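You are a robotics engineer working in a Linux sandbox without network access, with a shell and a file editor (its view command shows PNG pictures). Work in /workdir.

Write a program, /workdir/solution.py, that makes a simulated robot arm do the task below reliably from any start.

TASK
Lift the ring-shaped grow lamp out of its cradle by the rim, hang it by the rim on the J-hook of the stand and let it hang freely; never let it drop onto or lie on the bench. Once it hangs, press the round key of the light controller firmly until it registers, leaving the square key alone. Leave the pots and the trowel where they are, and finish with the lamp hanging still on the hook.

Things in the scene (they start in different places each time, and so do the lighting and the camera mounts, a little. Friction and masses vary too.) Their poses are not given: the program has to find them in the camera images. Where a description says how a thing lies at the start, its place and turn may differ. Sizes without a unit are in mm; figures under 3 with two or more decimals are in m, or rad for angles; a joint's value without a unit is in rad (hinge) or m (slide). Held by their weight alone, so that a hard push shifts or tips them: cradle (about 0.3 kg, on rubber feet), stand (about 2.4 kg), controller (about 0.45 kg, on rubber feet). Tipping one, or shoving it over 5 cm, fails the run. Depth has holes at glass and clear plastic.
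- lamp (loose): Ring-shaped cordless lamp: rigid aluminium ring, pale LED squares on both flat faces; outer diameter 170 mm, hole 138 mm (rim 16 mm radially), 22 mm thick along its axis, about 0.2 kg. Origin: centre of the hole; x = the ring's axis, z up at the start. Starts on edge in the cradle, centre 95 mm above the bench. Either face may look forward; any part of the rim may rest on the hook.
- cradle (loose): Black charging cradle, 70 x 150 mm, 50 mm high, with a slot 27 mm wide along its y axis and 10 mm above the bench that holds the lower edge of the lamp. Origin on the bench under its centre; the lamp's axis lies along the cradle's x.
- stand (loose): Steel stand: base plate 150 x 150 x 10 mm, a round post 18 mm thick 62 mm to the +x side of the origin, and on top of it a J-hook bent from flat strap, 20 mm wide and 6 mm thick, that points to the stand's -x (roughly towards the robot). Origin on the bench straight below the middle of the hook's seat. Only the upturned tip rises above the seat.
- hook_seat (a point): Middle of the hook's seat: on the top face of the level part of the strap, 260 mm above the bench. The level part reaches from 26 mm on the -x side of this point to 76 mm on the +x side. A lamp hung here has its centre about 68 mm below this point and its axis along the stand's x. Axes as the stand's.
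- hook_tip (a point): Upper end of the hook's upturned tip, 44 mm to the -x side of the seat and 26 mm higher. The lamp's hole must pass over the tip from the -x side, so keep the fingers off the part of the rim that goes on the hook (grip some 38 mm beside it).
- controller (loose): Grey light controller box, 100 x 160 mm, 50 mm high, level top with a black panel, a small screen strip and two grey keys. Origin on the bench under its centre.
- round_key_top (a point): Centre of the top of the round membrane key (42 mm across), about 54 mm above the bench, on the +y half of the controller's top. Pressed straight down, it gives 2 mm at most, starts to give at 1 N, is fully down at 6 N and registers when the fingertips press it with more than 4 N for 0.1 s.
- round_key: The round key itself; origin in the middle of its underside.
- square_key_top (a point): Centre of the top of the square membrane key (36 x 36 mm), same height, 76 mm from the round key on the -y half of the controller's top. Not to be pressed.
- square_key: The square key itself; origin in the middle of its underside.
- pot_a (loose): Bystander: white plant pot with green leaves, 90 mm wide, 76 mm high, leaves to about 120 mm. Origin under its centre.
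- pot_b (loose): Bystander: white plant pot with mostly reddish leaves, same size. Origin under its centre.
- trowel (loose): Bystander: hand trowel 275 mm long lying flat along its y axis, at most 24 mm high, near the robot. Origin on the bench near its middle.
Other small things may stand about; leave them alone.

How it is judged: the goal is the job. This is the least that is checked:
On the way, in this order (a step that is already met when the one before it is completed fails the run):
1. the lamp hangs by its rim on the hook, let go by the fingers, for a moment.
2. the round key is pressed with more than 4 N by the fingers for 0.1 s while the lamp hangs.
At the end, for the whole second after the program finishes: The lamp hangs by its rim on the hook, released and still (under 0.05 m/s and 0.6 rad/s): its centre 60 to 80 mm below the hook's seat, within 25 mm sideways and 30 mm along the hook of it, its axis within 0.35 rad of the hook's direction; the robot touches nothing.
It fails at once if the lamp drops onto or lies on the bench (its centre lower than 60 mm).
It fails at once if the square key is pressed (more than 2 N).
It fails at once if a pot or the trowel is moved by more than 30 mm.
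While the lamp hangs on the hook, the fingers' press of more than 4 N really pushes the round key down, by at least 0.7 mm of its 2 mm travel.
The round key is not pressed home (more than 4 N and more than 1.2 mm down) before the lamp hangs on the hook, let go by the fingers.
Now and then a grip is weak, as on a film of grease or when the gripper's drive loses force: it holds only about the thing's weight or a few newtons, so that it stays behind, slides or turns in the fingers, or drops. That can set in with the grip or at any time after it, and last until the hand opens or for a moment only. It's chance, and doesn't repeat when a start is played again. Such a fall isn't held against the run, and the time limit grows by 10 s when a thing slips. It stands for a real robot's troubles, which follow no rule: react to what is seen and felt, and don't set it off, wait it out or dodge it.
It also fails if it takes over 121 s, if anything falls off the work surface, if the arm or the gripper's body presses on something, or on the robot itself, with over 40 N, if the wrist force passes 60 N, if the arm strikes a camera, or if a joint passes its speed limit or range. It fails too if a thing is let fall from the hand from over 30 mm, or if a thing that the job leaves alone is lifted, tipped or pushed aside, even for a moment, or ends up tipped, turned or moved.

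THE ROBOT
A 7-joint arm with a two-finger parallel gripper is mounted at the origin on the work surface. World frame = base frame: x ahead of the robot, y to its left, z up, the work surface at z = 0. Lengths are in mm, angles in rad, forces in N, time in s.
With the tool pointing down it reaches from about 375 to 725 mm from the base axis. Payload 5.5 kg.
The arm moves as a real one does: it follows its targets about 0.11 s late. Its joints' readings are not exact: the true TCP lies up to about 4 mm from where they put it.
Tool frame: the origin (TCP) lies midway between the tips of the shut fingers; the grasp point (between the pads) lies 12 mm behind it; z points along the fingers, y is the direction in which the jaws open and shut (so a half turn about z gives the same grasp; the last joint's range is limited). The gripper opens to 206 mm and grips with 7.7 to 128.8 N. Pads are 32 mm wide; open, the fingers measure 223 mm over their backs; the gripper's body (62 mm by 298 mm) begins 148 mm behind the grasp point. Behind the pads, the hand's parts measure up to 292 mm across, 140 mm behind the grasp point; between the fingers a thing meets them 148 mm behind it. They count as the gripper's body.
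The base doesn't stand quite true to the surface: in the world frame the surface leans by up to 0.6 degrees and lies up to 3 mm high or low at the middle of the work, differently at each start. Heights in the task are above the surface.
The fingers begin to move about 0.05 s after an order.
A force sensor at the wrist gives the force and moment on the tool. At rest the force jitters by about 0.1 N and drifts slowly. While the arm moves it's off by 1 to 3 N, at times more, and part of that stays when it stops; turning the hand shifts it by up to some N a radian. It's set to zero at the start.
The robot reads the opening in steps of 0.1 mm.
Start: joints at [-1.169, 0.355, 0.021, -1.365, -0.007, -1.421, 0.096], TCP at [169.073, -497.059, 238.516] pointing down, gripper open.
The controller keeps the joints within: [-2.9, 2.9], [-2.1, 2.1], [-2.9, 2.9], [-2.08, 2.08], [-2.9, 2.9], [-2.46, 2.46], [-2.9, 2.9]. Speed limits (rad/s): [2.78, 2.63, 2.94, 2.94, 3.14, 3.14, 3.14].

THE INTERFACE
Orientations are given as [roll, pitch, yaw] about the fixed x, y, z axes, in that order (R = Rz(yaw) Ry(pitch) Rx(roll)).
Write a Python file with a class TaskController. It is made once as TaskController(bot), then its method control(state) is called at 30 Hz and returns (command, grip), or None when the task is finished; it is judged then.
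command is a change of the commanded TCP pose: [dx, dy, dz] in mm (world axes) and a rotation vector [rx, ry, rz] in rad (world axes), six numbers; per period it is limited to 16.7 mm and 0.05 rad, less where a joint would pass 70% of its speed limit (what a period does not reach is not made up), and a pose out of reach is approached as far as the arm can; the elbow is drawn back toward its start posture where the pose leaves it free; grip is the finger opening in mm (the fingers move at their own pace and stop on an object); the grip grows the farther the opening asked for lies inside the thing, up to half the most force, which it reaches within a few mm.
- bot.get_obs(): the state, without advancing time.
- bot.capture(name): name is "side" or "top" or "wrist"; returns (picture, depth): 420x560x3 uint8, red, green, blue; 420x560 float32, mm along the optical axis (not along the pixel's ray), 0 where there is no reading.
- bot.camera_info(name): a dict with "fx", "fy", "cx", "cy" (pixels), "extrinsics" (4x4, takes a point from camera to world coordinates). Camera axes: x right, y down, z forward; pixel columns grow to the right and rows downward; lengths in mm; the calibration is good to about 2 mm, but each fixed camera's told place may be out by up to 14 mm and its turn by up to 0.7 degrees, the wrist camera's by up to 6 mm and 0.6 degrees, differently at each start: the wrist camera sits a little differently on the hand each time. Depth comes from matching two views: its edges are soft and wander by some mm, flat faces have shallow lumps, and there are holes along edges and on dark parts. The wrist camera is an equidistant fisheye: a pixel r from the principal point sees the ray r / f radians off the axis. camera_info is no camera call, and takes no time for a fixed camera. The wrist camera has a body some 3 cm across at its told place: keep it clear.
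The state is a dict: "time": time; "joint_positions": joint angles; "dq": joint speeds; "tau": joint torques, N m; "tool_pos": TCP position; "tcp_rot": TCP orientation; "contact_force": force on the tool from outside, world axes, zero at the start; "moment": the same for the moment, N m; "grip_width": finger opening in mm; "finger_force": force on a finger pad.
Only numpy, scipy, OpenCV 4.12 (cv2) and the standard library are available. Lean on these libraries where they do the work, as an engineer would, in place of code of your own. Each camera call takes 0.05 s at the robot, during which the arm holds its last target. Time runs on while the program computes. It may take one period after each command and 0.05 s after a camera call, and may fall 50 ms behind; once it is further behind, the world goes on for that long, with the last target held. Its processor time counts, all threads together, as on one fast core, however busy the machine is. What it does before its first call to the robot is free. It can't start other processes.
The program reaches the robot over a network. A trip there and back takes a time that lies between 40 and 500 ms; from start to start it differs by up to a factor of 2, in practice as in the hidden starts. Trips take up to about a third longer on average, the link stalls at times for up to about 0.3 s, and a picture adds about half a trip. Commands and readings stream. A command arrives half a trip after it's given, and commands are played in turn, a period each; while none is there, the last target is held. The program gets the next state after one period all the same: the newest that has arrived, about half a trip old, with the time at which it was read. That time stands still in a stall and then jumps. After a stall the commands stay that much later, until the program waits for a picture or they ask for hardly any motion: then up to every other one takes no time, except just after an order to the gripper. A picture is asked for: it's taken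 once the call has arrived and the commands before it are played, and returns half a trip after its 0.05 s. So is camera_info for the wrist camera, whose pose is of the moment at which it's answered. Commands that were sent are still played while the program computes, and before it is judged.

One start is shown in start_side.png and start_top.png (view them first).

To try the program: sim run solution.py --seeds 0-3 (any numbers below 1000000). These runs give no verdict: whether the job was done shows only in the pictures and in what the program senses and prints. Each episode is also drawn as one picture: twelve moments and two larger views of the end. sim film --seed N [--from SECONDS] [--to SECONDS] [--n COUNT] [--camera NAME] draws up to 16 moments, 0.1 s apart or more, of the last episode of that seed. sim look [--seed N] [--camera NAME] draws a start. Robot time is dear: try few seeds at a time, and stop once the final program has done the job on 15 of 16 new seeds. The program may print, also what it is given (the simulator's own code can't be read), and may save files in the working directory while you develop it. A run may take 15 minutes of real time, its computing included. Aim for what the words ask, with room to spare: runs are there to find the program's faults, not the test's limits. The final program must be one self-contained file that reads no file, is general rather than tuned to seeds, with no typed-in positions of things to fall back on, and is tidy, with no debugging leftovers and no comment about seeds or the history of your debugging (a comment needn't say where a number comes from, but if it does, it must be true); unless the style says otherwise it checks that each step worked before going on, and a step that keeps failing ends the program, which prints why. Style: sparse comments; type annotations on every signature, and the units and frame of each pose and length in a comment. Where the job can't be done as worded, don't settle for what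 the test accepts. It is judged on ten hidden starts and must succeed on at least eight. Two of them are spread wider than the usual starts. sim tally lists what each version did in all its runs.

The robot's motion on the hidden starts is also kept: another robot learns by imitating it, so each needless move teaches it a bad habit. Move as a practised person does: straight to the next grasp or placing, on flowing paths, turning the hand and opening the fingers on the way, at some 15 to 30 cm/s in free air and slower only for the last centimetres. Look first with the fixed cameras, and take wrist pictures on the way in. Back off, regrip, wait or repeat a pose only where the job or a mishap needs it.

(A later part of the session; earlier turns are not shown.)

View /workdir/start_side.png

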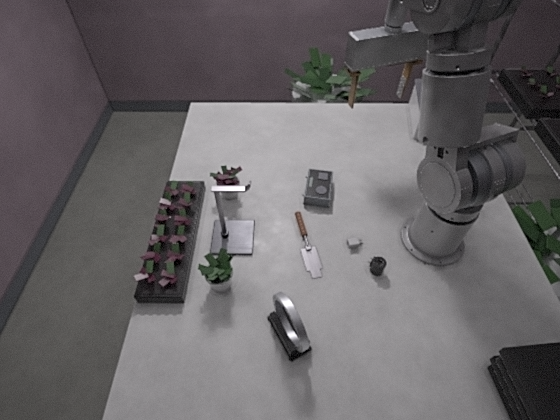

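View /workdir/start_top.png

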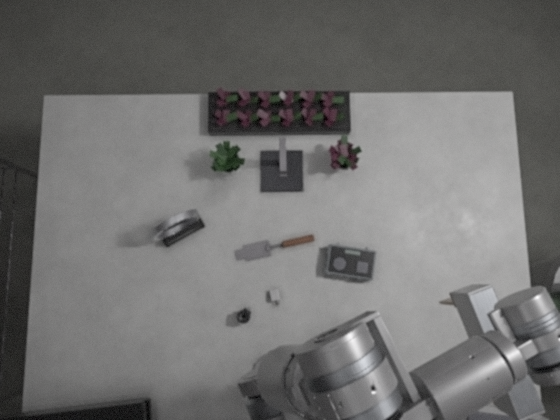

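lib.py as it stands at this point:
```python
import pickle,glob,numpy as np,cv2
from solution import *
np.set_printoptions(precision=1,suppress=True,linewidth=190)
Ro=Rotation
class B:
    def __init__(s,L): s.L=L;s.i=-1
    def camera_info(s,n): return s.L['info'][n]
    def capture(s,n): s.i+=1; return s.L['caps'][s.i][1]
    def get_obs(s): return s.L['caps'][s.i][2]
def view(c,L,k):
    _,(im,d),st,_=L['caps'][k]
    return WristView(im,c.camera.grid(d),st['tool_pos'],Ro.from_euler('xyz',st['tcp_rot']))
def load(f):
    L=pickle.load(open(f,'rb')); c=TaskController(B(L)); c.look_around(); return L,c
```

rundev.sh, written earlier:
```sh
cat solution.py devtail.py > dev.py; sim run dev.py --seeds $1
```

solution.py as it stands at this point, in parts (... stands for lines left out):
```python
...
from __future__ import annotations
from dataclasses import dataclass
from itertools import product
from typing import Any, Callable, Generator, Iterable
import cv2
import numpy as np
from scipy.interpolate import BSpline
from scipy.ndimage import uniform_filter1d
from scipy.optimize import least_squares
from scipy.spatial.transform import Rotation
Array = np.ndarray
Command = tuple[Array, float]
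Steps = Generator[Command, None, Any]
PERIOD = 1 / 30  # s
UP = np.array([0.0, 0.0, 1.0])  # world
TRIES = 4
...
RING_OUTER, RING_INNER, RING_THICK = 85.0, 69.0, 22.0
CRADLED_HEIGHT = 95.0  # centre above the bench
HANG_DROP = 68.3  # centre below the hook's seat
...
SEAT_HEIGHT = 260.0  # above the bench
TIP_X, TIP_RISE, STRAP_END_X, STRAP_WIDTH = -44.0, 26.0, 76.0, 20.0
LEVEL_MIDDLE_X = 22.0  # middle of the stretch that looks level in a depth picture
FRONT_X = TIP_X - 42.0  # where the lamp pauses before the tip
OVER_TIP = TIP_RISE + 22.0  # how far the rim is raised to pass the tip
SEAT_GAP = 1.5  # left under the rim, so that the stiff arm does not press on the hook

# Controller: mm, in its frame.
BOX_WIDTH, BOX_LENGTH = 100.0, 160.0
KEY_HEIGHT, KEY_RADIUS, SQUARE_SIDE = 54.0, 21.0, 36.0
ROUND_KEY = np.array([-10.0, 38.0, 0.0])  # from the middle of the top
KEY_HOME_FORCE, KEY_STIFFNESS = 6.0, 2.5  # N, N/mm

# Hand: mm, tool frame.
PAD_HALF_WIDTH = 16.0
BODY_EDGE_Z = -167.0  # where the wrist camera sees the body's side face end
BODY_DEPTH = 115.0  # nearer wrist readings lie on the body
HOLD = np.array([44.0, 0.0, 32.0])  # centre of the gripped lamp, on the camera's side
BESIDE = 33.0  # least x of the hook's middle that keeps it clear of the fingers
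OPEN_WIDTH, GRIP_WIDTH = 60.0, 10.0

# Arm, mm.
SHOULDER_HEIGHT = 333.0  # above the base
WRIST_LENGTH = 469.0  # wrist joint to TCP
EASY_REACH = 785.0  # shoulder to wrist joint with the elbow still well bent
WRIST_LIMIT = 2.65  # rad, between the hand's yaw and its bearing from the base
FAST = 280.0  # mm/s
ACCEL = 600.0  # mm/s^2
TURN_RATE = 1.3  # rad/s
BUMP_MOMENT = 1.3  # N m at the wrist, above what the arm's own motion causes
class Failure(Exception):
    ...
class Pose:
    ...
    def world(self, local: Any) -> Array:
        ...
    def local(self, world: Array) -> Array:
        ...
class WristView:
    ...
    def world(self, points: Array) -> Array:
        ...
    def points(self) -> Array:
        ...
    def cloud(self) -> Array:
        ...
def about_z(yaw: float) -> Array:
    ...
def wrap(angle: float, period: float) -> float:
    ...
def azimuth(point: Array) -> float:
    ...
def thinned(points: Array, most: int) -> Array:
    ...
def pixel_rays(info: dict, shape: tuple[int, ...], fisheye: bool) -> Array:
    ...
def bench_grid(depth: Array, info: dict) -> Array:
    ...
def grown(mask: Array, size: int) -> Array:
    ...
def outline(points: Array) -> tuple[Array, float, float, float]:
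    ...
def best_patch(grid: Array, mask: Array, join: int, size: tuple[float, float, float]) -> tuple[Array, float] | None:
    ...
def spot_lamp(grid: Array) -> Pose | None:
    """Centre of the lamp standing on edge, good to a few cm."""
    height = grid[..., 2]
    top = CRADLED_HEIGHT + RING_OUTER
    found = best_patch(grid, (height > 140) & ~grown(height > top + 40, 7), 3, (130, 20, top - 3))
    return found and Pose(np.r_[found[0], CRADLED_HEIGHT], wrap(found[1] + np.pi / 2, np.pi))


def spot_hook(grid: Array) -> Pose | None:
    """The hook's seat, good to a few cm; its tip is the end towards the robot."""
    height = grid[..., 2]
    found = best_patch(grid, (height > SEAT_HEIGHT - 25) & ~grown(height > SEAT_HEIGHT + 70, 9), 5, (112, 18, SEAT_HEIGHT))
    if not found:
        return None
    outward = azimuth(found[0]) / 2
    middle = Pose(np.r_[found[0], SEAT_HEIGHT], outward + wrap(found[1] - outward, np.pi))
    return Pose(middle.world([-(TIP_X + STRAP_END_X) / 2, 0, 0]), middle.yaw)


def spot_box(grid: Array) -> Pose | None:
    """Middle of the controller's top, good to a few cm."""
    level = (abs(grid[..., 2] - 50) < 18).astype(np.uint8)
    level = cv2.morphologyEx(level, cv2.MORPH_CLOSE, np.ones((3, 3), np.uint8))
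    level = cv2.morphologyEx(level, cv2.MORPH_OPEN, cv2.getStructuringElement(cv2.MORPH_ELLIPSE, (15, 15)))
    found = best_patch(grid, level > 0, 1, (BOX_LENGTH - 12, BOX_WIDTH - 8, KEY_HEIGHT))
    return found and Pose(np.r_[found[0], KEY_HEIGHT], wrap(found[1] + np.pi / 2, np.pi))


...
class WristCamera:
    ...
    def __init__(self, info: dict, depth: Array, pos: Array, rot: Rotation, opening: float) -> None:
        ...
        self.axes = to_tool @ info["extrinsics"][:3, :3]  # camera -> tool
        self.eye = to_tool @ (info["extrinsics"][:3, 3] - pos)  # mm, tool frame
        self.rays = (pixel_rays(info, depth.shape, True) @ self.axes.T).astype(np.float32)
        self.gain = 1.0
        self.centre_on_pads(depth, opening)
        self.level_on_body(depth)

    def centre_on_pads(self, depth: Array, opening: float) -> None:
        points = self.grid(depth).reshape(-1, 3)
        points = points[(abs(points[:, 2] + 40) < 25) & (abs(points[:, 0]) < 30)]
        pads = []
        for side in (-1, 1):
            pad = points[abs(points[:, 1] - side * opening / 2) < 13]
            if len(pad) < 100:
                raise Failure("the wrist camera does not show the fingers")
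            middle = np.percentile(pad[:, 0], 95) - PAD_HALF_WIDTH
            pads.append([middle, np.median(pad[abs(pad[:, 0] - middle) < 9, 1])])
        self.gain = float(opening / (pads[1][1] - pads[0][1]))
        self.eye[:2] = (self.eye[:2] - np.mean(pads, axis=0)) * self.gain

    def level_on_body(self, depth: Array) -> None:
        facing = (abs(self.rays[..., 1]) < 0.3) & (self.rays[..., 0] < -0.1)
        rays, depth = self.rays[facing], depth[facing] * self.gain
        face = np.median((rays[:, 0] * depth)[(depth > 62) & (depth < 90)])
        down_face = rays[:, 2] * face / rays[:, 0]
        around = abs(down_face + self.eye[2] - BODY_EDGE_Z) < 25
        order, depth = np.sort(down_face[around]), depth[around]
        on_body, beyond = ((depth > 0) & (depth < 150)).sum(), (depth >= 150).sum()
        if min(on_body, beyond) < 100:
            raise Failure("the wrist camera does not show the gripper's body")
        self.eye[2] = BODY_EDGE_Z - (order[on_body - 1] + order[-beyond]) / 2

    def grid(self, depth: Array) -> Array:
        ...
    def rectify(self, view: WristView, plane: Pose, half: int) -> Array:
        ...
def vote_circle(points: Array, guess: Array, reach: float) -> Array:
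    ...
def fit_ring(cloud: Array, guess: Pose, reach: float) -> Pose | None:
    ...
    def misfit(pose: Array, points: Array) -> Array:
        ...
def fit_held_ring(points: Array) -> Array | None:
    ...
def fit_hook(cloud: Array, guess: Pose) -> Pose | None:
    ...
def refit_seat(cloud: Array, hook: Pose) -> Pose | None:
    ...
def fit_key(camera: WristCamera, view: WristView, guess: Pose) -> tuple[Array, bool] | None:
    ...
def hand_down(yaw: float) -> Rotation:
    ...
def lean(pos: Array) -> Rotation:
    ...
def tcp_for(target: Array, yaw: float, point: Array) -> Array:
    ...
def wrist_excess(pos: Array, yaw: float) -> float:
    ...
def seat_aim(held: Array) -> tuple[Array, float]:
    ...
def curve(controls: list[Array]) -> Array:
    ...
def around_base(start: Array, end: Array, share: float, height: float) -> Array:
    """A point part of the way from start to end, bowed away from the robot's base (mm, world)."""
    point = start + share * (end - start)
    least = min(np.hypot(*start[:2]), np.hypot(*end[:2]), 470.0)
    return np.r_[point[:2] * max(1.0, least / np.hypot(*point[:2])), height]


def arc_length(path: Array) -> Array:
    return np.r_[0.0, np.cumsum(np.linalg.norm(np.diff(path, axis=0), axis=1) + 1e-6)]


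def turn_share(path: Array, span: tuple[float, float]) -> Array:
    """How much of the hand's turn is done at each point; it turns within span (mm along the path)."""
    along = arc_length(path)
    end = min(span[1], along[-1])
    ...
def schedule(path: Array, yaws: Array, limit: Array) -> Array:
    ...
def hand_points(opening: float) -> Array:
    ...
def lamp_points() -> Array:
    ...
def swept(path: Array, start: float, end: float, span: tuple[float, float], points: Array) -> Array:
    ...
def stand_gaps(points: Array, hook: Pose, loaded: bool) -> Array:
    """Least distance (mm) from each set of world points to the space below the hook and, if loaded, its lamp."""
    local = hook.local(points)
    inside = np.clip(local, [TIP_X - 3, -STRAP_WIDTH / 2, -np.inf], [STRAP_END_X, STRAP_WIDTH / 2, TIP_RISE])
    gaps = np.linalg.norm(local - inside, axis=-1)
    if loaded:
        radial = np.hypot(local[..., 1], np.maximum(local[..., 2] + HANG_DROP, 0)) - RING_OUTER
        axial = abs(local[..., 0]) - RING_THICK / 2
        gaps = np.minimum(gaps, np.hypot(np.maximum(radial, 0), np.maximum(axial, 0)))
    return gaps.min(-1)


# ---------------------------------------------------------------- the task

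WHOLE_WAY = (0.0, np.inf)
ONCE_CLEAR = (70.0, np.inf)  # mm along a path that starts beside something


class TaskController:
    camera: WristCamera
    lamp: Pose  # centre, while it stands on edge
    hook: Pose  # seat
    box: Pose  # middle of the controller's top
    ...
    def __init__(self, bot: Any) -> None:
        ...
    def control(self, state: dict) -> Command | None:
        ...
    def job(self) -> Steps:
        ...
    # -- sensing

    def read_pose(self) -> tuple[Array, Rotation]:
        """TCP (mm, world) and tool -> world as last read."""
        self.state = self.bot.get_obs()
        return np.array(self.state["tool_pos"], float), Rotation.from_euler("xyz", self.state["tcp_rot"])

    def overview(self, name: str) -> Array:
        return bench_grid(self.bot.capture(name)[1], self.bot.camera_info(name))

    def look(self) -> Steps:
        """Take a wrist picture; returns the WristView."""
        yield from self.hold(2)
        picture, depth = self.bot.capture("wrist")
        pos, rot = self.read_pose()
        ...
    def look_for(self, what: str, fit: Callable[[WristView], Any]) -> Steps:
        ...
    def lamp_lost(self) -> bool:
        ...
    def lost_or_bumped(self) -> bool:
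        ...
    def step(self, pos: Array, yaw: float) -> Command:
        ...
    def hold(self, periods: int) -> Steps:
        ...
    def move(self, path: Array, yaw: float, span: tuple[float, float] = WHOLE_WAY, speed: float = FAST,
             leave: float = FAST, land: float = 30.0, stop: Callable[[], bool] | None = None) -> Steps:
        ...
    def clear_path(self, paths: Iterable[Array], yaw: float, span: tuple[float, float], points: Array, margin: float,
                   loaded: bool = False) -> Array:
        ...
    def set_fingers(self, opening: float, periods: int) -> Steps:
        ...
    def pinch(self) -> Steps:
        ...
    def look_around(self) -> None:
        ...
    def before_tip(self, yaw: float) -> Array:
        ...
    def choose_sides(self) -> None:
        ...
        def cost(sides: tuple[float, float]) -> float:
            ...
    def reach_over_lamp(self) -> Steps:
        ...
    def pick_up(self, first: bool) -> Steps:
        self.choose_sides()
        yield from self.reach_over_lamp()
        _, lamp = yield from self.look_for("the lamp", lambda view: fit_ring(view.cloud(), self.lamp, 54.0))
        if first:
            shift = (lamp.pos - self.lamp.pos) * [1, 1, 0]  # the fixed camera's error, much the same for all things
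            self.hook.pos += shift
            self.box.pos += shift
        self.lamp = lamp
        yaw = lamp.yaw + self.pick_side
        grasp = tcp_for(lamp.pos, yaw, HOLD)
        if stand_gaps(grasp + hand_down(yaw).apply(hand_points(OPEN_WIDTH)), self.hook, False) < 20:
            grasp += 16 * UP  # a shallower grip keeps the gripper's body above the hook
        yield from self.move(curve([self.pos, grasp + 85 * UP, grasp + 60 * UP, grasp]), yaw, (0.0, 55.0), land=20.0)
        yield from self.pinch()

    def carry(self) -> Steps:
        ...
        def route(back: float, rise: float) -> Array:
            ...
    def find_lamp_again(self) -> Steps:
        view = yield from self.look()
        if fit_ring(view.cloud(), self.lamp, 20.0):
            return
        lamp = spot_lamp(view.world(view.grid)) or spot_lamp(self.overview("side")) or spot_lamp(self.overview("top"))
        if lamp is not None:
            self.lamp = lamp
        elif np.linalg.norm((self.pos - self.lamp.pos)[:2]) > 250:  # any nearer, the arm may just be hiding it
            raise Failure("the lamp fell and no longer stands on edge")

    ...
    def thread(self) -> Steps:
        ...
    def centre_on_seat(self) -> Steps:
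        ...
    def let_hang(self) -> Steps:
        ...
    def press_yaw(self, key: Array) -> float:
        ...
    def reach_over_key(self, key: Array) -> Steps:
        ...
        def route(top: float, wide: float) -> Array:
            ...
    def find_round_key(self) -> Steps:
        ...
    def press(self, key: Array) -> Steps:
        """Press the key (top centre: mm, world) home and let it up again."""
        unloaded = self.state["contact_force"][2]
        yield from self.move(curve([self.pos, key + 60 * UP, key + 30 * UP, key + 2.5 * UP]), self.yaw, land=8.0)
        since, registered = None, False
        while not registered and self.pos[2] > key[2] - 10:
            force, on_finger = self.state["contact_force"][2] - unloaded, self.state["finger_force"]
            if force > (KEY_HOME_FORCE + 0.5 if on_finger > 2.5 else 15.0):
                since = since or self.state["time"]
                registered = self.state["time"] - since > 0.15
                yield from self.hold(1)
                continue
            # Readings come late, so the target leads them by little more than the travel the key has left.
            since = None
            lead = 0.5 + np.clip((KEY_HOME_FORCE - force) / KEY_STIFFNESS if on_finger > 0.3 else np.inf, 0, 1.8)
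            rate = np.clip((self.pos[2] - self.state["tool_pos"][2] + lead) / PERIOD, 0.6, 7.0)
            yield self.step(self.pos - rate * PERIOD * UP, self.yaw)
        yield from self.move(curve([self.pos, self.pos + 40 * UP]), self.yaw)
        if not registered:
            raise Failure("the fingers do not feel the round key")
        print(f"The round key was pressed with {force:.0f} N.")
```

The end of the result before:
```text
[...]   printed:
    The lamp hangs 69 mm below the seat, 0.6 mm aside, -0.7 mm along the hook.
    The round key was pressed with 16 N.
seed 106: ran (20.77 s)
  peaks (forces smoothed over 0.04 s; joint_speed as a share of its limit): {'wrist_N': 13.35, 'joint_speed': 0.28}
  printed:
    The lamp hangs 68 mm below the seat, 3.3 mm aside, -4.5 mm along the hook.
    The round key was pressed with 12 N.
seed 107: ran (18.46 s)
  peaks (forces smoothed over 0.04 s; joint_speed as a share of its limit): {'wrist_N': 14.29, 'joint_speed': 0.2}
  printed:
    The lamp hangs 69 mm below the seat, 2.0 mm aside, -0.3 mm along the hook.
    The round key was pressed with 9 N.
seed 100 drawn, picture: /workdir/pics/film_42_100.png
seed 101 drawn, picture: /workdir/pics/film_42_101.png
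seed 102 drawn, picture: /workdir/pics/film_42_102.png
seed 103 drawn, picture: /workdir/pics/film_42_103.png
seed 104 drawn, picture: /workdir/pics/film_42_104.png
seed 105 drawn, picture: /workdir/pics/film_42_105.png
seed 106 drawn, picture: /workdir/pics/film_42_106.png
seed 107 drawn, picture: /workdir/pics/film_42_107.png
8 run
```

```bash
cd /workdir; cat > an9.py <<'E'
from lib import *
for f in ['data/r22288_479.pkl','data/r22292_476.pkl','old/r20864_5477.pkl','old/r21249_14164.pkl','old/r22133_26321.pkl','old/r22164_28879.pkl']:
    L,c=load(f); rows=L['rows']
    print(f,[(round(r[0]['time'],1),round(r[0]['finger_force']),round(r[0]['tool_pos'][2])) for k,r in enumerate(rows) if 0<r[0]['finger_force']<62 and r[2]==10][:40:2])
    print('   held',[fit_held_ring(view(c,L,k).points()) for k in range(3,len(L['caps'])) if 20<L['caps'][k][2]['grip_width']<23])
E
python3 an9.py
python3 - <<'E'
import cv2,numpy as np
ims=[cv2.imread(f'/workdir/pics/film_42_{s}.png') for s in range(100,108)]
t=[np.hstack([cv2.resize(i[450:675,900:1200],(400,300)),cv2.resize(i[675:,600:],(400,300))]) for i in ims]
cv2.imwrite('/workdir/pics/ends.png',np.vstack([np.hstack(t[k:k+2]) for k in range(0,8,2)]))
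E
```

View /workdir/pics/ends.png

```text
data/r22288_479.pkl [(5.8, 17, 126), (5.9, 11, 126), (6.0, 10, 126), (6.0, 10, 127), (6.1, 10, 130)]
   held [array([41.,  0., 37.]), array([41.1,  0. , 37. ]), array([41.3,  0. , 36.9])]
data/r22292_476.pkl [(7.2, 57, 124), (7.5, 52, 124), (7.5, 50, 125), (7.6, 50, 125), (7.7, 50, 125), (7.7, 50, 126)]
   held [array([34.9,  0. , 34.3]), array([34.9,  0. , 34.3])]
old/r20864_5477.pkl [(4.7, 8, 128), (5.0, 11, 128), (5.0, 6, 128), (5.1, 5, 127), (5.2, 5, 127), (5.2, 5, 128), (5.3, 5, 129), (5.4, 5, 130)]
   held [array([40.8,  0. , 35.5])]
old/r21249_14164.pkl [(8.1, 36, 270), (8.2, 13, 274)]
   held [array([-1.5,  0. , 54.1])]
old/r22133_26321.pkl [(5.7, 32, 151), (5.7, 23, 151), (5.8, 22, 151), (5.8, 22, 150), (5.9, 22, 150), (6.0, 22, 151), (6.1, 22, 155), (6.1, 22, 163), (6.2, 22, 175), (6.2, 22, 187), (6.3, 22, 204), (6.4, 22, 217), (6.5, 22, 230), (6.5, 22, 242), (6.6, 22, 250), (6.7, 22, 257), (6.7, 22, 261), (6.8, 22, 264), (6.8, 22, 267), (6.9, 22, 268)]
   held [array([ 1.6,  0. , 55.4]), array([ 3.7,  0. , 55.8]), array([43.5,  0. , 31.1]), array([43.6,  0. , 31.1])]
old/r22164_28879.pkl [(5.3, 0, 126), (6.2, 0, 136), (6.3, 0, 145), (6.3, 0, 159), (6.4, 0, 170), (11.0, 36, 126), (11.1, 16, 126), (11.1, 16, 126), (11.2, 16, 127)]
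   held [array([39.2,  0. , 36.5]), array([38.9,  0. , 36.4]), array([39.3,  0. , 36.4])]
```

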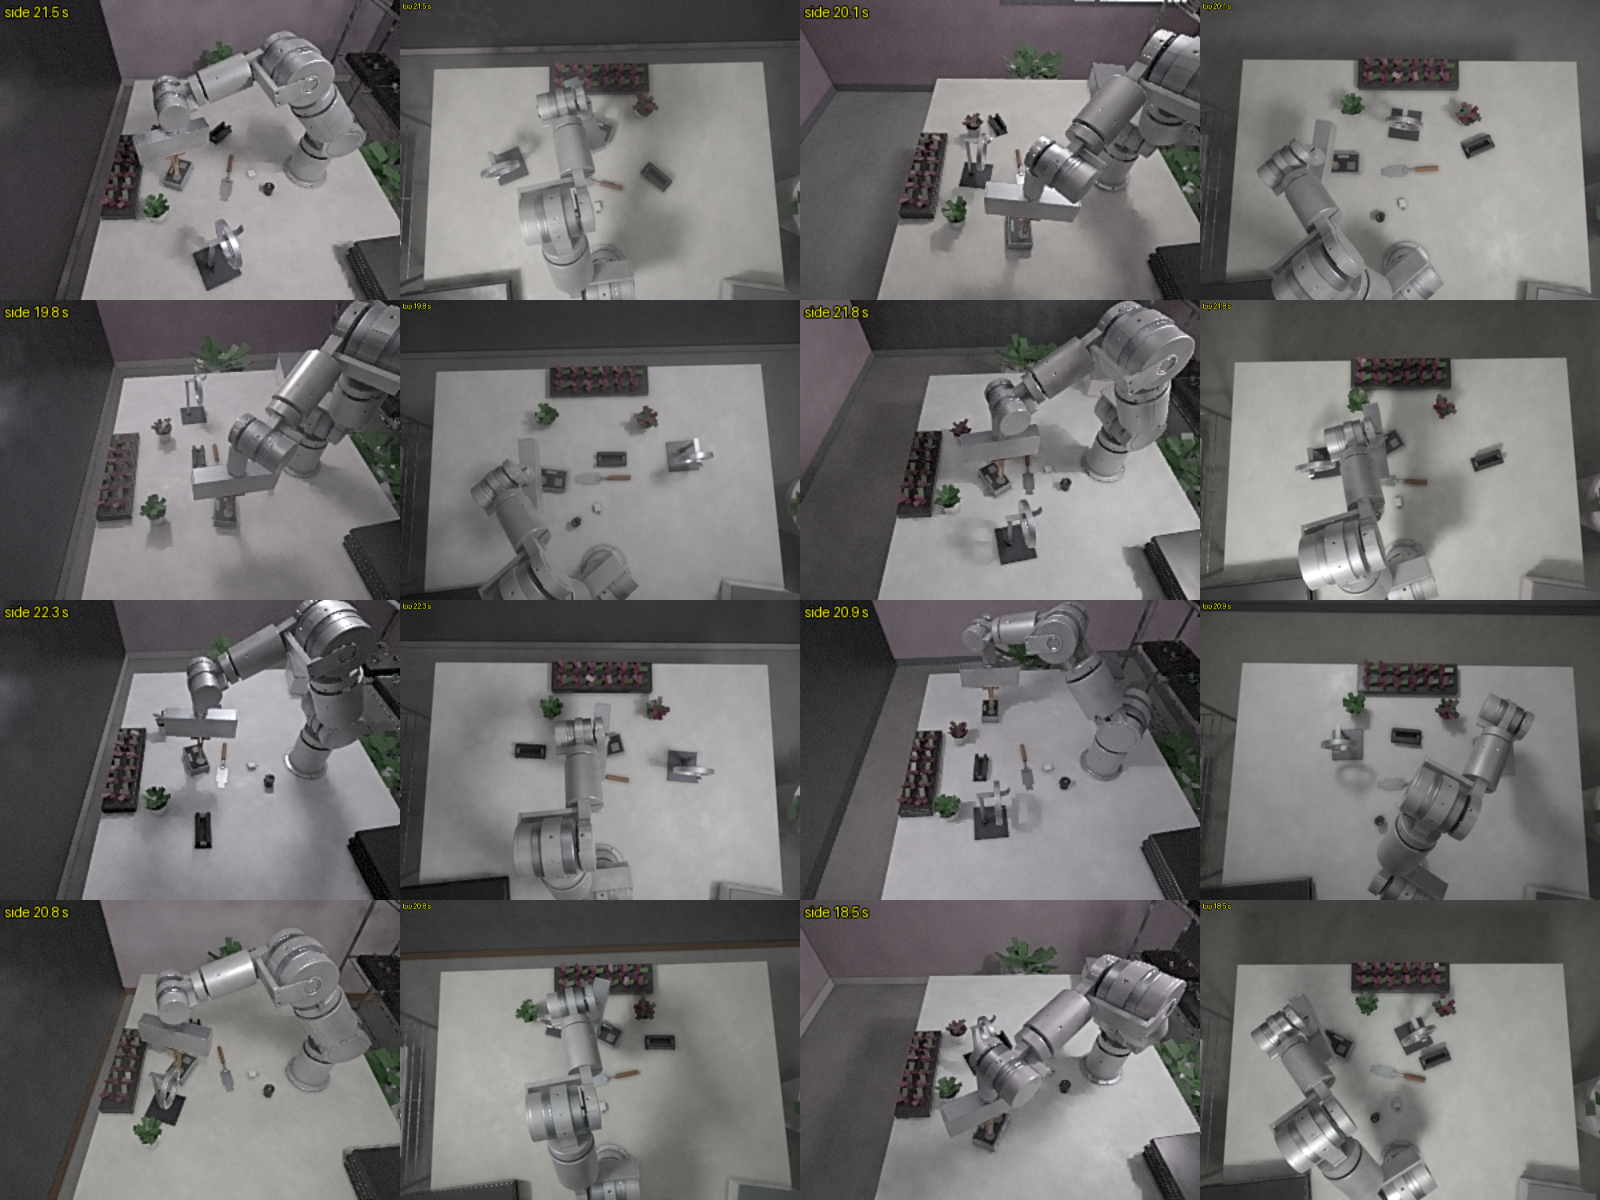

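```bash
cd /workdir; python3 - <<'E'
exec(open('edlib.py').read())
rep("def arc_length(path: Array) -> Array:\n",'def arc_length(path: Array) -> Array:\n    """Distance along the path to each of its points, mm."""\n')
rep("    def overview(self, name: str) -> Array:\n",'    def overview(self, name: str) -> Array:\n        """A fixed camera\'s view as world x, y and height above the bench, mm."""\n')
rep("OPEN_WIDTH, GRIP_WIDTH = 60.0, 10.0","OPEN_WIDTH, GRIP_WIDTH = 60.0, 10.0  # openings asked for")
rep("WHOLE_WAY = (0.0, np.inf)\nONCE_CLEAR = (70.0, np.inf)  # mm along a path that starts beside something","# Where the hand turns, mm along a path.\nWHOLE_WAY = (0.0, np.inf)\nONCE_CLEAR = (70.0, np.inf)")
rep("lamp: Pose  # centre, while it stands on edge","lamp: Pose  # centre while it stands on edge: mm, world")
rep("hook: Pose  # seat","hook: Pose  # seat: mm, world")
rep("box: Pose  # middle of the controller's top","box: Pose  # middle of the controller's top: mm, world")
rep('''    def centre_on_pads(self, depth: Array, opening: float) -> None:
''','''    def centre_on_pads(self, depth: Array, opening: float) -> None:
        """Set the gain and the eye's x and y from the pads, which stand opening (mm) apart."""
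''')
rep('''    def level_on_body(self, depth: Array) -> None:
''','''    def level_on_body(self, depth: Array) -> None:
        """Set the eye's z from where the body's side face ends in the depth picture (mm)."""
''')
rep('"""Centre of the lamp standing on edge, good to a few cm."""','"""Centre of the lamp standing on edge (mm, world), good to a few cm."""')
rep('''"""The hook's seat, good to a few cm;''','''"""The hook's seat (mm, world), good to a few cm;''')
rep('''"""Middle of the controller's top, good''','''"""Middle of the controller's top (mm, world), good''')
rep("""        self.lamp = lamp
        yaw =""","""        self.lamp = lamp
        yaw =""")
save()
E
python3 -m pyflakes solution.py 2>/dev/null; grep -n -i "seed\|debug\|print(" solution.py; sim run solution.py --seeds 200-207 | grep -v drawn
```

```text
509:            print(f"Stopped: {reason}.")
518:            print("The lamp slipped out of the fingers.")
630:            print("The grip is not firm; gripping again.")
738:            print("The lamp bumped into the tip; backing off.")
771:                print(f"The lamp hangs {-height:.0f} mm below the seat, {aside:.1f} mm aside, {along:.1f} mm along the hook.")
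773:            print("The lamp rocks on the hook; steadying it.")
841:        print(f"The round key was pressed with {force:.0f} N.")
seed 200: ran (24.89 s)
  peaks (forces smoothed over 0.04 s; joint_speed as a share of its limit): {'wrist_N': 11.84, 'joint_speed': 0.39}
  printed:
    The lamp hangs 69 mm below the seat, 0.4 mm aside, -0.7 mm along the hook.
    The round key was pressed with 12 N.
seed 201: ran (20.68 s)
  peaks (forces smoothed over 0.04 s; joint_speed as a share of its limit): {'wrist_N': 11.18, 'joint_speed': 0.29}
  printed:
    The lamp hangs 69 mm below the seat, 4.4 mm aside, 0.1 mm along the hook.
    The round key was pressed with 9 N.
seed 202: ran (21.7 s)
  peaks (forces smoothed over 0.04 s; joint_speed as a share of its limit): {'wrist_N': 18.08, 'joint_speed': 0.28}
  printed:
    The lamp hangs 68 mm below the seat, 4.7 mm aside, 0.3 mm along the hook.
    The round key was pressed with 15 N.
seed 203: ran (20.69 s)
  peaks (forces smoothed over 0.04 s; joint_speed as a share of its limit): {'wrist_N': 19.07, 'joint_speed': 0.29}
  printed:
    The lamp hangs 69 mm below the seat, -1.5 mm aside, -0.0 mm along the hook.
    The round key was pressed with 13 N.
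seed 204: ran (22.97 s)
  peaks (forces smoothed over 0.04 s; joint_speed as a share of its limit): {'wrist_N': 24.78, 'joint_speed': 0.27}
  printed:
    The lamp hangs 69 mm below the seat, -1.8 mm aside, 2.0 mm along the hook.
    The round key was pressed with 12 N.
seed 205: ran (23.27 s)
  peaks (forces smoothed over 0.04 s; joint_speed as a share of its limit): {'wrist_N': 10.0, 'joint_speed': 0.31}
  printed:
    The lamp hangs 69 mm below the seat, -0.9 mm aside, 1.7 mm along the hook.
    The round key was pressed with 9 N.
seed 206: ran (23.6 s)
  peaks (forces smoothed over 0.04 s; joint_speed as a share of its limit): {'wrist_N': 27.8, 'joint_speed': 0.32}
  printed:
    The lamp hangs 69 mm below the seat, -0.2 mm aside, -0.5 mm along the hook.
    The round key was pressed with 19 N.
seed 207: ran (18.22 s)
  peaks (forces smoothed over 0.04 s; joint_speed as a share of its limit): {'wrist_N': 15.83, 'joint_speed': 0.27}
  printed:
    The lamp hangs 69 mm below the seat, -0.0 mm aside, -0.6 mm along the hook.
    The round key was pressed with 12 N.
8 run
```

```bash
cd /workdir; sed -e 's/s.hold(120)/s.hold(1)/; s/range(6)/range(16)/' rock.py > rock2.py; cat solution.py rock2.py devtail.py > dev.py; cp pics/film_50_201.png pics/keep201.png 2>/dev/null; sim run dev.py --seeds 201-202 | grep -v drawn
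```

```bash
cd /workdir; sim run solution.py --seeds 208-215; sim tally | tail -4; ls pics | grep film_
```

```text
seed 201: ran (19.51 s, 0.05 s of it while the program computed)
  peaks (forces smoothed over 0.04 s; joint_speed as a share of its limit): {'wrist_N': 6.36, 'joint_speed': 0.29}
  printed:
    The lamp hangs 69 mm below the seat, 4.4 mm aside, 0.1 mm along the hook.
    0.4:[0.4 1.2] 0.8:[0.1 1.4] 1.2:[0.5 1.4] 1.5:[0.4 1.4] 1.9:[0.3 1.3] 2.3:[0.3 1.3] 2.6:[0.4 1.4] 3.0:[0.5 1.4] 3.4:[-0.1  1. ] 3.8:[0.5 1.3] 4.3:[0.5 1. ] 4.7:[0.5 1.2] 5.0:[0.1 1.1] 5.4:[0.9 1.2] 5.8:[0.5 1.4] 6.2:[0.7 1.5]
    Stopped: dev end.
    log /workdir/data/r22555_21282.pkl
seed 202: ran (20.89 s, 0.05 s of it while the program computed)
  peaks (forces smoothed over 0.04 s; joint_speed as a share of its limit): {'wrist_N': 4.82, 'joint_speed': 0.28}
  printed:
    The lamp hangs 68 mm below the seat, 4.7 mm aside, 0.3 mm along the hook.
    0.5:[-0.4 -0.1] 0.8:[-0.2  1. ] 1.2:[-0.4  1.6] 1.7:[0.1 1.5] 2.1:[-0.1  1.7] 2.5:[0.  1.4] 2.9:[-0.3  1.5] 3.3:[0.1 1.5] 3.7:[0.1 1.5] 4.1:[-0.3  1.6] 4.5:[-0.   1.4] 4.9:[0.1 1.5] 5.3:[-0.3  1.3] 5.7:[0.  1.5] 6.1:[-0.6  1.3] 6.5:[0.  1.2]
    Stopped: dev end.
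    log /workdir/data/r22556_21285.pkl
2 run
```

```text
seed 208: ran (21.82 s)
  peaks (forces smoothed over 0.04 s; joint_speed as a share of its limit): {'wrist_N': 13.62, 'joint_speed': 0.3}
  printed:
    The lamp hangs 69 mm below the seat, 1.9 mm aside, -1.0 mm along the hook.
    The round key was pressed with 10 N.
seed 209: ran (19.97 s)
  peaks (forces smoothed over 0.04 s; joint_speed as a share of its limit): {'wrist_N': 13.62, 'joint_speed': 0.42}
  printed:
    The lamp hangs 69 mm below the seat, 0.4 mm aside, -0.7 mm along the hook.
    The round key was pressed with 9 N.
seed 210: ran (22.8 s)
  peaks (forces smoothed over 0.04 s; joint_speed as a share of its limit): {'wrist_N': 42.68, 'joint_speed': 0.32}
  printed:
    The lamp hangs 69 mm below the seat, -1.2 mm aside, 0.2 mm along the hook.
    The round key was pressed with 19 N.
seed 211: ran (22.63 s)
  peaks (forces smoothed over 0.04 s; joint_speed as a share of its limit): {'wrist_N': 12.14, 'joint_speed': 0.27}
  printed:
    The lamp hangs 69 mm below the seat, 3.8 mm aside, -0.3 mm along the hook.
    The round key was pressed with 8 N.
seed 212: ran (22.63 s)
  peaks (forces smoothed over 0.04 s; joint_speed as a share of its limit): {'wrist_N': 17.66, 'joint_speed': 0.33}
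  printed:
    The lamp hangs 69 mm below the seat, 2.0 mm aside, 0.3 mm along the hook.
    The round key was pressed with 14 N.
seed 213: ran (21.27 s)
  peaks (forces smoothed over 0.04 s; joint_speed as a share of its limit): {'wrist_N': 12.08, 'joint_speed': 0.33}
  printed:
    The lamp hangs 69 mm below the seat, 1.1 mm aside, 1.5 mm along the hook.
    The round key was pressed with 11 N.
seed 214: ran (19.58 s)
  peaks (forces smoothed over 0.04 s; joint_speed as a share of its limit): {'wrist_N': 12.5, 'joint_speed': 0.36}
  printed:
    The lamp hangs 69 mm below the seat, 3.7 mm aside, -0.2 mm along the hook.
    The round key was pressed with 7 N.
seed 215: ran (20.67 s)
  peaks (forces smoothed over 0.04 s; joint_speed as a share of its limit): {'wrist_N': 13.8, 'joint_speed': 0.27}
  printed:
    The lamp hangs 68 mm below the seat, 3.9 mm aside, -1.4 mm along the hook.
    The round key was pressed with 13 N.
seed 208 drawn, picture: /workdir/pics/film_60_208.png
seed 209 drawn, picture: /workdir/pics/film_60_209.png
seed 210 drawn, picture: /workdir/pics/film_60_210.png
seed 211 drawn, picture: /workdir/pics/film_60_211.png
seed 212 drawn, picture: /workdir/pics/film_60_212.png
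seed 213 drawn, picture: /workdir/pics/film_60_213.png
seed 214 drawn, picture: /workdir/pics/film_60_214.png
seed 215 drawn, picture: /workdir/pics/film_60_215.png
8 run
version 9, dev.py: 4 runs, on seeds 10,13,20-21; peak wrist force 21 N, highest fall 0 mm, largest shift of a thing to be left alone 3 mm
version 10, solution.py: 8 runs, on seeds 100-107; peak wrist force 28 N, highest fall 1 mm, largest shift of a thing to be left alone 3 mm
version 11, solution.py as it stands: 16 runs, on seeds 200-215; peak wrist force 43 N, highest fall 0 mm, largest shift of a thing to be left alone 3 mm
version 12, dev.py: 2 runs, on seeds 201-202; peak wrist force 6 N, highest fall 0 mm, largest shift of a thing to be left alone 2 mm
film_16_2.png
film_16_3.png
film_16_4.png
film_16_5.png
film_16_6.png
film_16_7.png
film_16_8.png
film_16_9.png
film_17_10.png
film_18_11.png
film_26_12.png
film_26_13.png
film_26_14.png
film_26_15.png
film_26_16.png
film_26_17.png
film_26_18.png
film_26_19.png
film_28_20.png
film_28_21.png
film_30_22.png
film_30_23.png
film_34_10.png
film_34_13.png
film_34_20.png
film_34_21.png
film_42_100.png
film_42_101.png
film_42_102.png
film_42_103.png
film_42_104.png
film_42_105.png
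film_42_106.png
film_42_107.png
film_50_200.png
film_50_201.png
film_50_202.png
film_50_203.png
film_50_204.png
film_50_205.png
film_50_206.png
film_50_207.png
film_52_201.png
film_52_202.png
film_60_208.png
film_60_209.png
film_60_210.png
film_60_211.png
film_60_212.png
film_60_213.png
film_60_214.png
film_60_215.png
film_8_0.png
film_8_1.png
```

```bash
cd /workdir; mv data/r*.pkl old/; sh rundev.sh 210 | grep -v drawn; f=$(ls data/r*.pkl); python3 - $f <<'E'
import pickle,sys,numpy as np
np.set_printoptions(precision=2,suppress=True,linewidth=170)
rows=pickle.load(open(sys.argv[1],'rb'))['rows']
k=int(np.argmax([np.linalg.norm(r[0]['contact_force']) for r in rows]))
for r in rows[k-55:k+8]:
    s=r[0]; print('%.2f'%s['time'],s['tool_pos'],'%.2f'%r[1][2],s['contact_force'],'%.1f'%s['finger_force'],r[3])
E
```

```text
seed 210: ran (22.8 s)
  peaks (forces smoothed over 0.04 s; joint_speed as a share of its limit): {'wrist_N': 42.68, 'joint_speed': 0.32}
  printed:
    The lamp hangs 69 mm below the seat, -1.2 mm aside, 0.2 mm along the hook.
    The round key was pressed with 19 N.
    log /workdir/data/r22638_32497.pkl
1 run
19.15 [ 420.69 -233.44   56.94] 54.95 [-0.13 -0.33  0.13] 0.0 press
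19.18 [ 420.72 -233.31   56.84] 54.72 [-0.2  -0.28  0.06] 0.0 press
19.22 [ 420.74 -233.11   56.66] 54.49 [-0.01 -0.1   0.04] 0.0 press
19.24 [ 420.75 -232.98   56.55] 54.25 [0.05 0.   0.1 ] 0.0 press
19.27 [ 420.76 -232.81   56.4 ] 54.10 [ 0.42 -0.    0.11] 0.0 press
19.32 [ 420.66 -232.82   56.25] 53.95 [0.33 0.32 0.01] 0.0 press
19.36 [ 420.5  -233.07   56.11] 53.81 [-0.16  0.12  0.29] 0.0 press
19.38 [ 420.43 -233.23   56.01] 53.71 [0.37 0.04 0.23] 0.0 press
19.42 [ 420.38 -233.41   55.86] 53.56 [-0.01  0.19  0.05] 0.0 press
19.45 [ 420.33 -233.53   55.69] 53.39 [ 0.43  0.14 -0.16] 0.0 press
19.48 [ 420.29 -233.61   55.5 ] 53.20 [ 0.14 -0.37 -0.13] 0.0 press
19.52 [ 420.23 -233.66   55.3 ] 53.00 [ 0.49 -0.42  0.21] 0.0 press
19.55 [ 420.2  -233.71   55.11] 52.81 [ 0.44 -0.22  0.05] 0.0 press
19.58 [ 420.15 -233.76   54.91] 52.61 [ 0.28 -0.21  0.06] 0.0 press
19.60 [ 420.15 -233.78   54.82] 52.52 [ 0.31 -0.29  0.02] 0.0 press
19.63 [ 420.15 -233.83   54.64] 52.34 [ 0.42 -0.09  0.26] 0.0 press
19.67 [ 420.14 -233.87   54.47] 52.17 [ 0.29 -0.12  0.01] 0.0 press
19.72 [ 420.15 -233.92   54.23] 51.94 [ 0.24 -0.12  0.08] 0.0 press
19.75 [ 420.14 -233.95   54.09] 51.79 [ 0.1  -0.06  0.46] 0.1 press
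19.78 [ 420.14 -233.96   53.96] 51.66 [0.09 0.38 1.1 ] 0.5 press
19.81 [ 420.15 -233.96   53.86] 51.56 [-0.16  0.3   1.33] 0.7 press
19.84 [ 420.15 -233.97   53.74] 51.44 [-0.28  0.61  1.7 ] 0.8 press
19.88 [ 420.14 -233.96   53.61] 51.42 [-0.53  0.67  2.01] 1.0 press
19.90 [ 420.15 -233.96   53.51] 51.40 [-0.6   0.9   2.27] 1.1 press
19.95 [ 420.15 -233.98   53.29] 51.38 [-0.86  1.06  2.91] 1.4 press
19.98 [ 420.14 -233.97   53.16] 51.36 [-0.83  1.3   3.29] 1.5 press
20.02 [ 420.14 -233.98   52.98] 51.34 [-0.83  1.4   3.51] 1.7 press
20.05 [ 420.13 -233.99   52.83] 51.32 [-0.74  1.3   4.03] 1.9 press
20.08 [ 420.15 -233.98   52.7 ] 51.30 [-1.12  1.49  4.42] 2.1 press
20.12 [ 420.15 -233.99   52.56] 51.28 [-1.22  1.79  4.66] 2.3 press
20.14 [ 420.14 -234.     52.45] 51.26 [-1.3   1.85  4.95] 2.4 press
20.18 [ 420.15 -234.     52.32] 51.24 [-1.43  2.06  5.32] 2.6 press
20.23 [ 420.14 -234.     52.12] 51.22 [-1.43  2.06  5.65] 2.8 press
20.25 [ 420.14 -234.     52.03] 51.20 [-1.34  2.16  6.13] 3.0 press
20.28 [ 420.13 -234.     51.94] 51.20 [-1.59  2.5   9.69] 4.8 press/hold
20.32 [ 420.13 -234.     51.87] 51.20 [-1.68  3.01 12.47] 6.2 press/hold
20.35 [ 420.13 -234.01   51.83] 51.20 [-1.97  3.41 14.26] 7.1 press/hold
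20.38 [ 420.14 -234.02   51.8 ] 51.20 [-2.56  3.96 15.55] 7.6 press/hold
20.43 [ 420.15 -234.02   51.74] 51.20 [-2.96  4.42 18.05] 8.9 press/hold
20.44 [ 420.14 -234.02   51.72] 51.20 [-3.17  4.59 18.73] 9.3 press/hold
20.48 [ 420.13 -234.02   51.67] 51.27 [-2.97  4.77 20.54] 10.2 press/move
20.52 [ 420.14 -234.02   51.62] 51.54 [-3.17  5.11 22.6 ] 11.2 press/move
20.54 [ 420.14 -234.03   51.59] 52.14 [-3.38  5.25 23.61] 11.8 press/move
20.57 [ 420.13 -234.03   51.56] 53.20 [-3.58  5.5  24.82] 12.4 press/move
20.60 [ 420.12 -234.04   51.52] 54.87 [-3.56  5.81 26.58] 13.2 press/move
20.62 [ 420.13 -234.04   51.49] 57.20 [-3.62  5.95 27.71] 13.8 press/move
20.69 [ 420.14 -234.04   51.42] 60.20 [-3.89  6.38 30.84] 15.3 press/move
20.72 [ 420.13 -234.04   51.39] 63.82 [-4.12  6.74 32.09] 15.9 press/move
20.75 [ 420.13 -234.04   51.35] 67.82 [-4.31  7.   33.75] 16.7 press/move
20.78 [ 420.14 -234.05   51.32] 71.93 [-4.42  7.39 34.97] 17.4 press/move
20.81 [ 420.13 -234.05   51.29] 75.89 [-4.66  7.5  36.15] 17.9 press/move
20.86 [ 420.13 -234.05   51.23] 79.46 [-4.88  7.88 38.31] 19.0 press/move
20.88 [ 420.15 -234.05   51.22] 82.47 [-5.14  7.97 38.95] 19.4 press/move
20.91 [ 420.14 -234.07   51.19] 84.96 [-5.77  8.66 40.16] 20.0 press/move
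20.95 [ 420.16 -234.07   51.16] 86.99 [-6.95  9.77 41.32] 20.6 press/move
20.98 [ 420.18 -234.1    51.16] 88.59 [-7.9  10.71 41.31] 20.8 press/move
21.02 [ 420.16 -234.08   51.32] 89.75 [-6.17  9.53 34.09] 17.3 press/move
21.04 [ 420.08 -234.03   51.68] 90.52 [ 1.34  4.64 19.88] 10.0 press/move
21.07 [ 419.95 -233.99   52.22] 90.97 [ 4.06 -0.46  4.97] 2.7 press/move
21.12 [ 418.8  -233.72   54.36] 91.16 [ 0.48 -1.33 -0.87] 0.0 press/move
21.15 [ 417.29 -233.16   56.75] 91.20 [-1.05  0.06 -0.73] 0.0 press/move
21.18 [ 415.97 -232.62   60.02] 91.20 [-1.3   0.88 -1.58] 0.0
```

```bash
cd /workdir; python3 - <<'E'
exec(open('edlib.py').read())
between("        since, registered = None, False","        yield from self.move(curve([self.pos, self.pos + 40 * UP])",'''        firm_since, registered, beyond = np.inf, False, 0.1  # s; -; mm past the key's stop
        while not registered and self.pos[2] > key[2] - 10:
            force, on_finger = self.state["contact_force"][2] - unloaded, self.state["finger_force"]
            height, now = self.state["tool_pos"][2], self.state["time"]
            # Readings come late and the stop is stiff: aim little further than the travel the key has left.
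            if on_finger > 0.3 or force > KEY_HOME_FORCE:
                beyond += 0.4 * PERIOD
                target = height - np.clip((KEY_HOME_FORCE - force) / KEY_STIFFNESS, 0, KEY_TRAVEL) - beyond
            else:
                target = min(height - KEY_TRAVEL - 0.3, self.pos[2] - 0.6 * PERIOD)
            firm = force > (5.0 if on_finger > 2.0 else 10.0)
            firm_since = min(firm_since, now) if firm else np.inf
            registered = now - firm_since > 0.12 and force > KEY_HOME_FORCE + 1
            yield self.step(self.pos + np.clip(target - self.pos[2], -7 * PERIOD, 7 * PERIOD) * UP, self.yaw)
''')
rep("firm_since, registered, beyond = np.inf, False, 0.1  # s; -; mm past the key's stop","firm_since, registered = np.inf, False\n        beyond = 0.1  # mm past the key's stop")
rep("KEY_HOME_FORCE, KEY_STIFFNESS = 6.0, 2.5  # N, N/mm","KEY_TRAVEL, KEY_HOME_FORCE, KEY_STIFFNESS = 2.0, 6.0, 2.5  # mm, N, N/mm")
save()
E
mv data/r*.pkl old/; sh rundev.sh 210,206,214,105 | grep -v drawn; python3 - <<'E'
import pickle,glob,numpy as np
for f in glob.glob('/workdir/data/r*.pkl'):
    rows=[r for r in pickle.load(open(f,'rb'))['rows'] if r[3].startswith('press')]
    t=np.array([r[0]['time'] for r in rows]);F=np.array([r[0]['contact_force'][2] for r in rows]);ff=np.array([r[0]['finger_force'] for r in rows])
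    print('peak %.1f'%F.max(),'touch %.2f s'%np.ptp(t[ff>0]),'over4 %.2f s'%np.ptp(t[ff>2.1]),'over6 %.2f'%np.ptp(t[ff>3]),'whole %.2f'%np.ptp(t))
E
```

```text
seed 210: ran (22.67 s)
  peaks (forces smoothed over 0.04 s; joint_speed as a share of its limit): {'wrist_N': 32.9, 'joint_speed': 0.32}
  printed:
    The lamp hangs 69 mm below the seat, -1.2 mm aside, 0.2 mm along the hook.
    The round key was pressed with 8 N.
    log /workdir/data/r22696_32533.pkl
seed 206: ran (23.5 s)
  peaks (forces smoothed over 0.04 s; joint_speed as a share of its limit): {'wrist_N': 18.36, 'joint_speed': 0.32}
  printed:
    The lamp hangs 69 mm below the seat, -0.2 mm aside, -0.5 mm along the hook.
    The round key was pressed with 10 N.
    log /workdir/data/r22696_32534.pkl
seed 214: ran (20.55 s)
  peaks (forces smoothed over 0.04 s; joint_speed as a share of its limit): {'wrist_N': 12.5, 'joint_speed': 0.36}
  printed:
    The lamp hangs 69 mm below the seat, 3.7 mm aside, -0.2 mm along the hook.
    The round key was pressed with 7 N.
    log /workdir/data/r22694_32536.pkl
seed 105: ran (20.77 s)
  peaks (forces smoothed over 0.04 s; joint_speed as a share of its limit): {'wrist_N': 19.28, 'joint_speed': 0.27}
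  printed:
    The lamp hangs 69 mm below the seat, 0.6 mm aside, -0.7 mm along the hook.
    The round key was pressed with 7 N.
    log /workdir/data/r22694_32537.pkl
4 run
peak 18.4 touch 1.03 s over4 0.69 s over6 0.56 whole 3.76
peak 18.2 touch 1.27 s over4 0.78 s over6 0.67 whole 3.97
peak 31.6 touch 1.20 s over4 0.79 s over6 0.62 whole 4.03
peak 9.1 touch 2.50 s over4 1.97 s over6 0.52 whole 5.67
```

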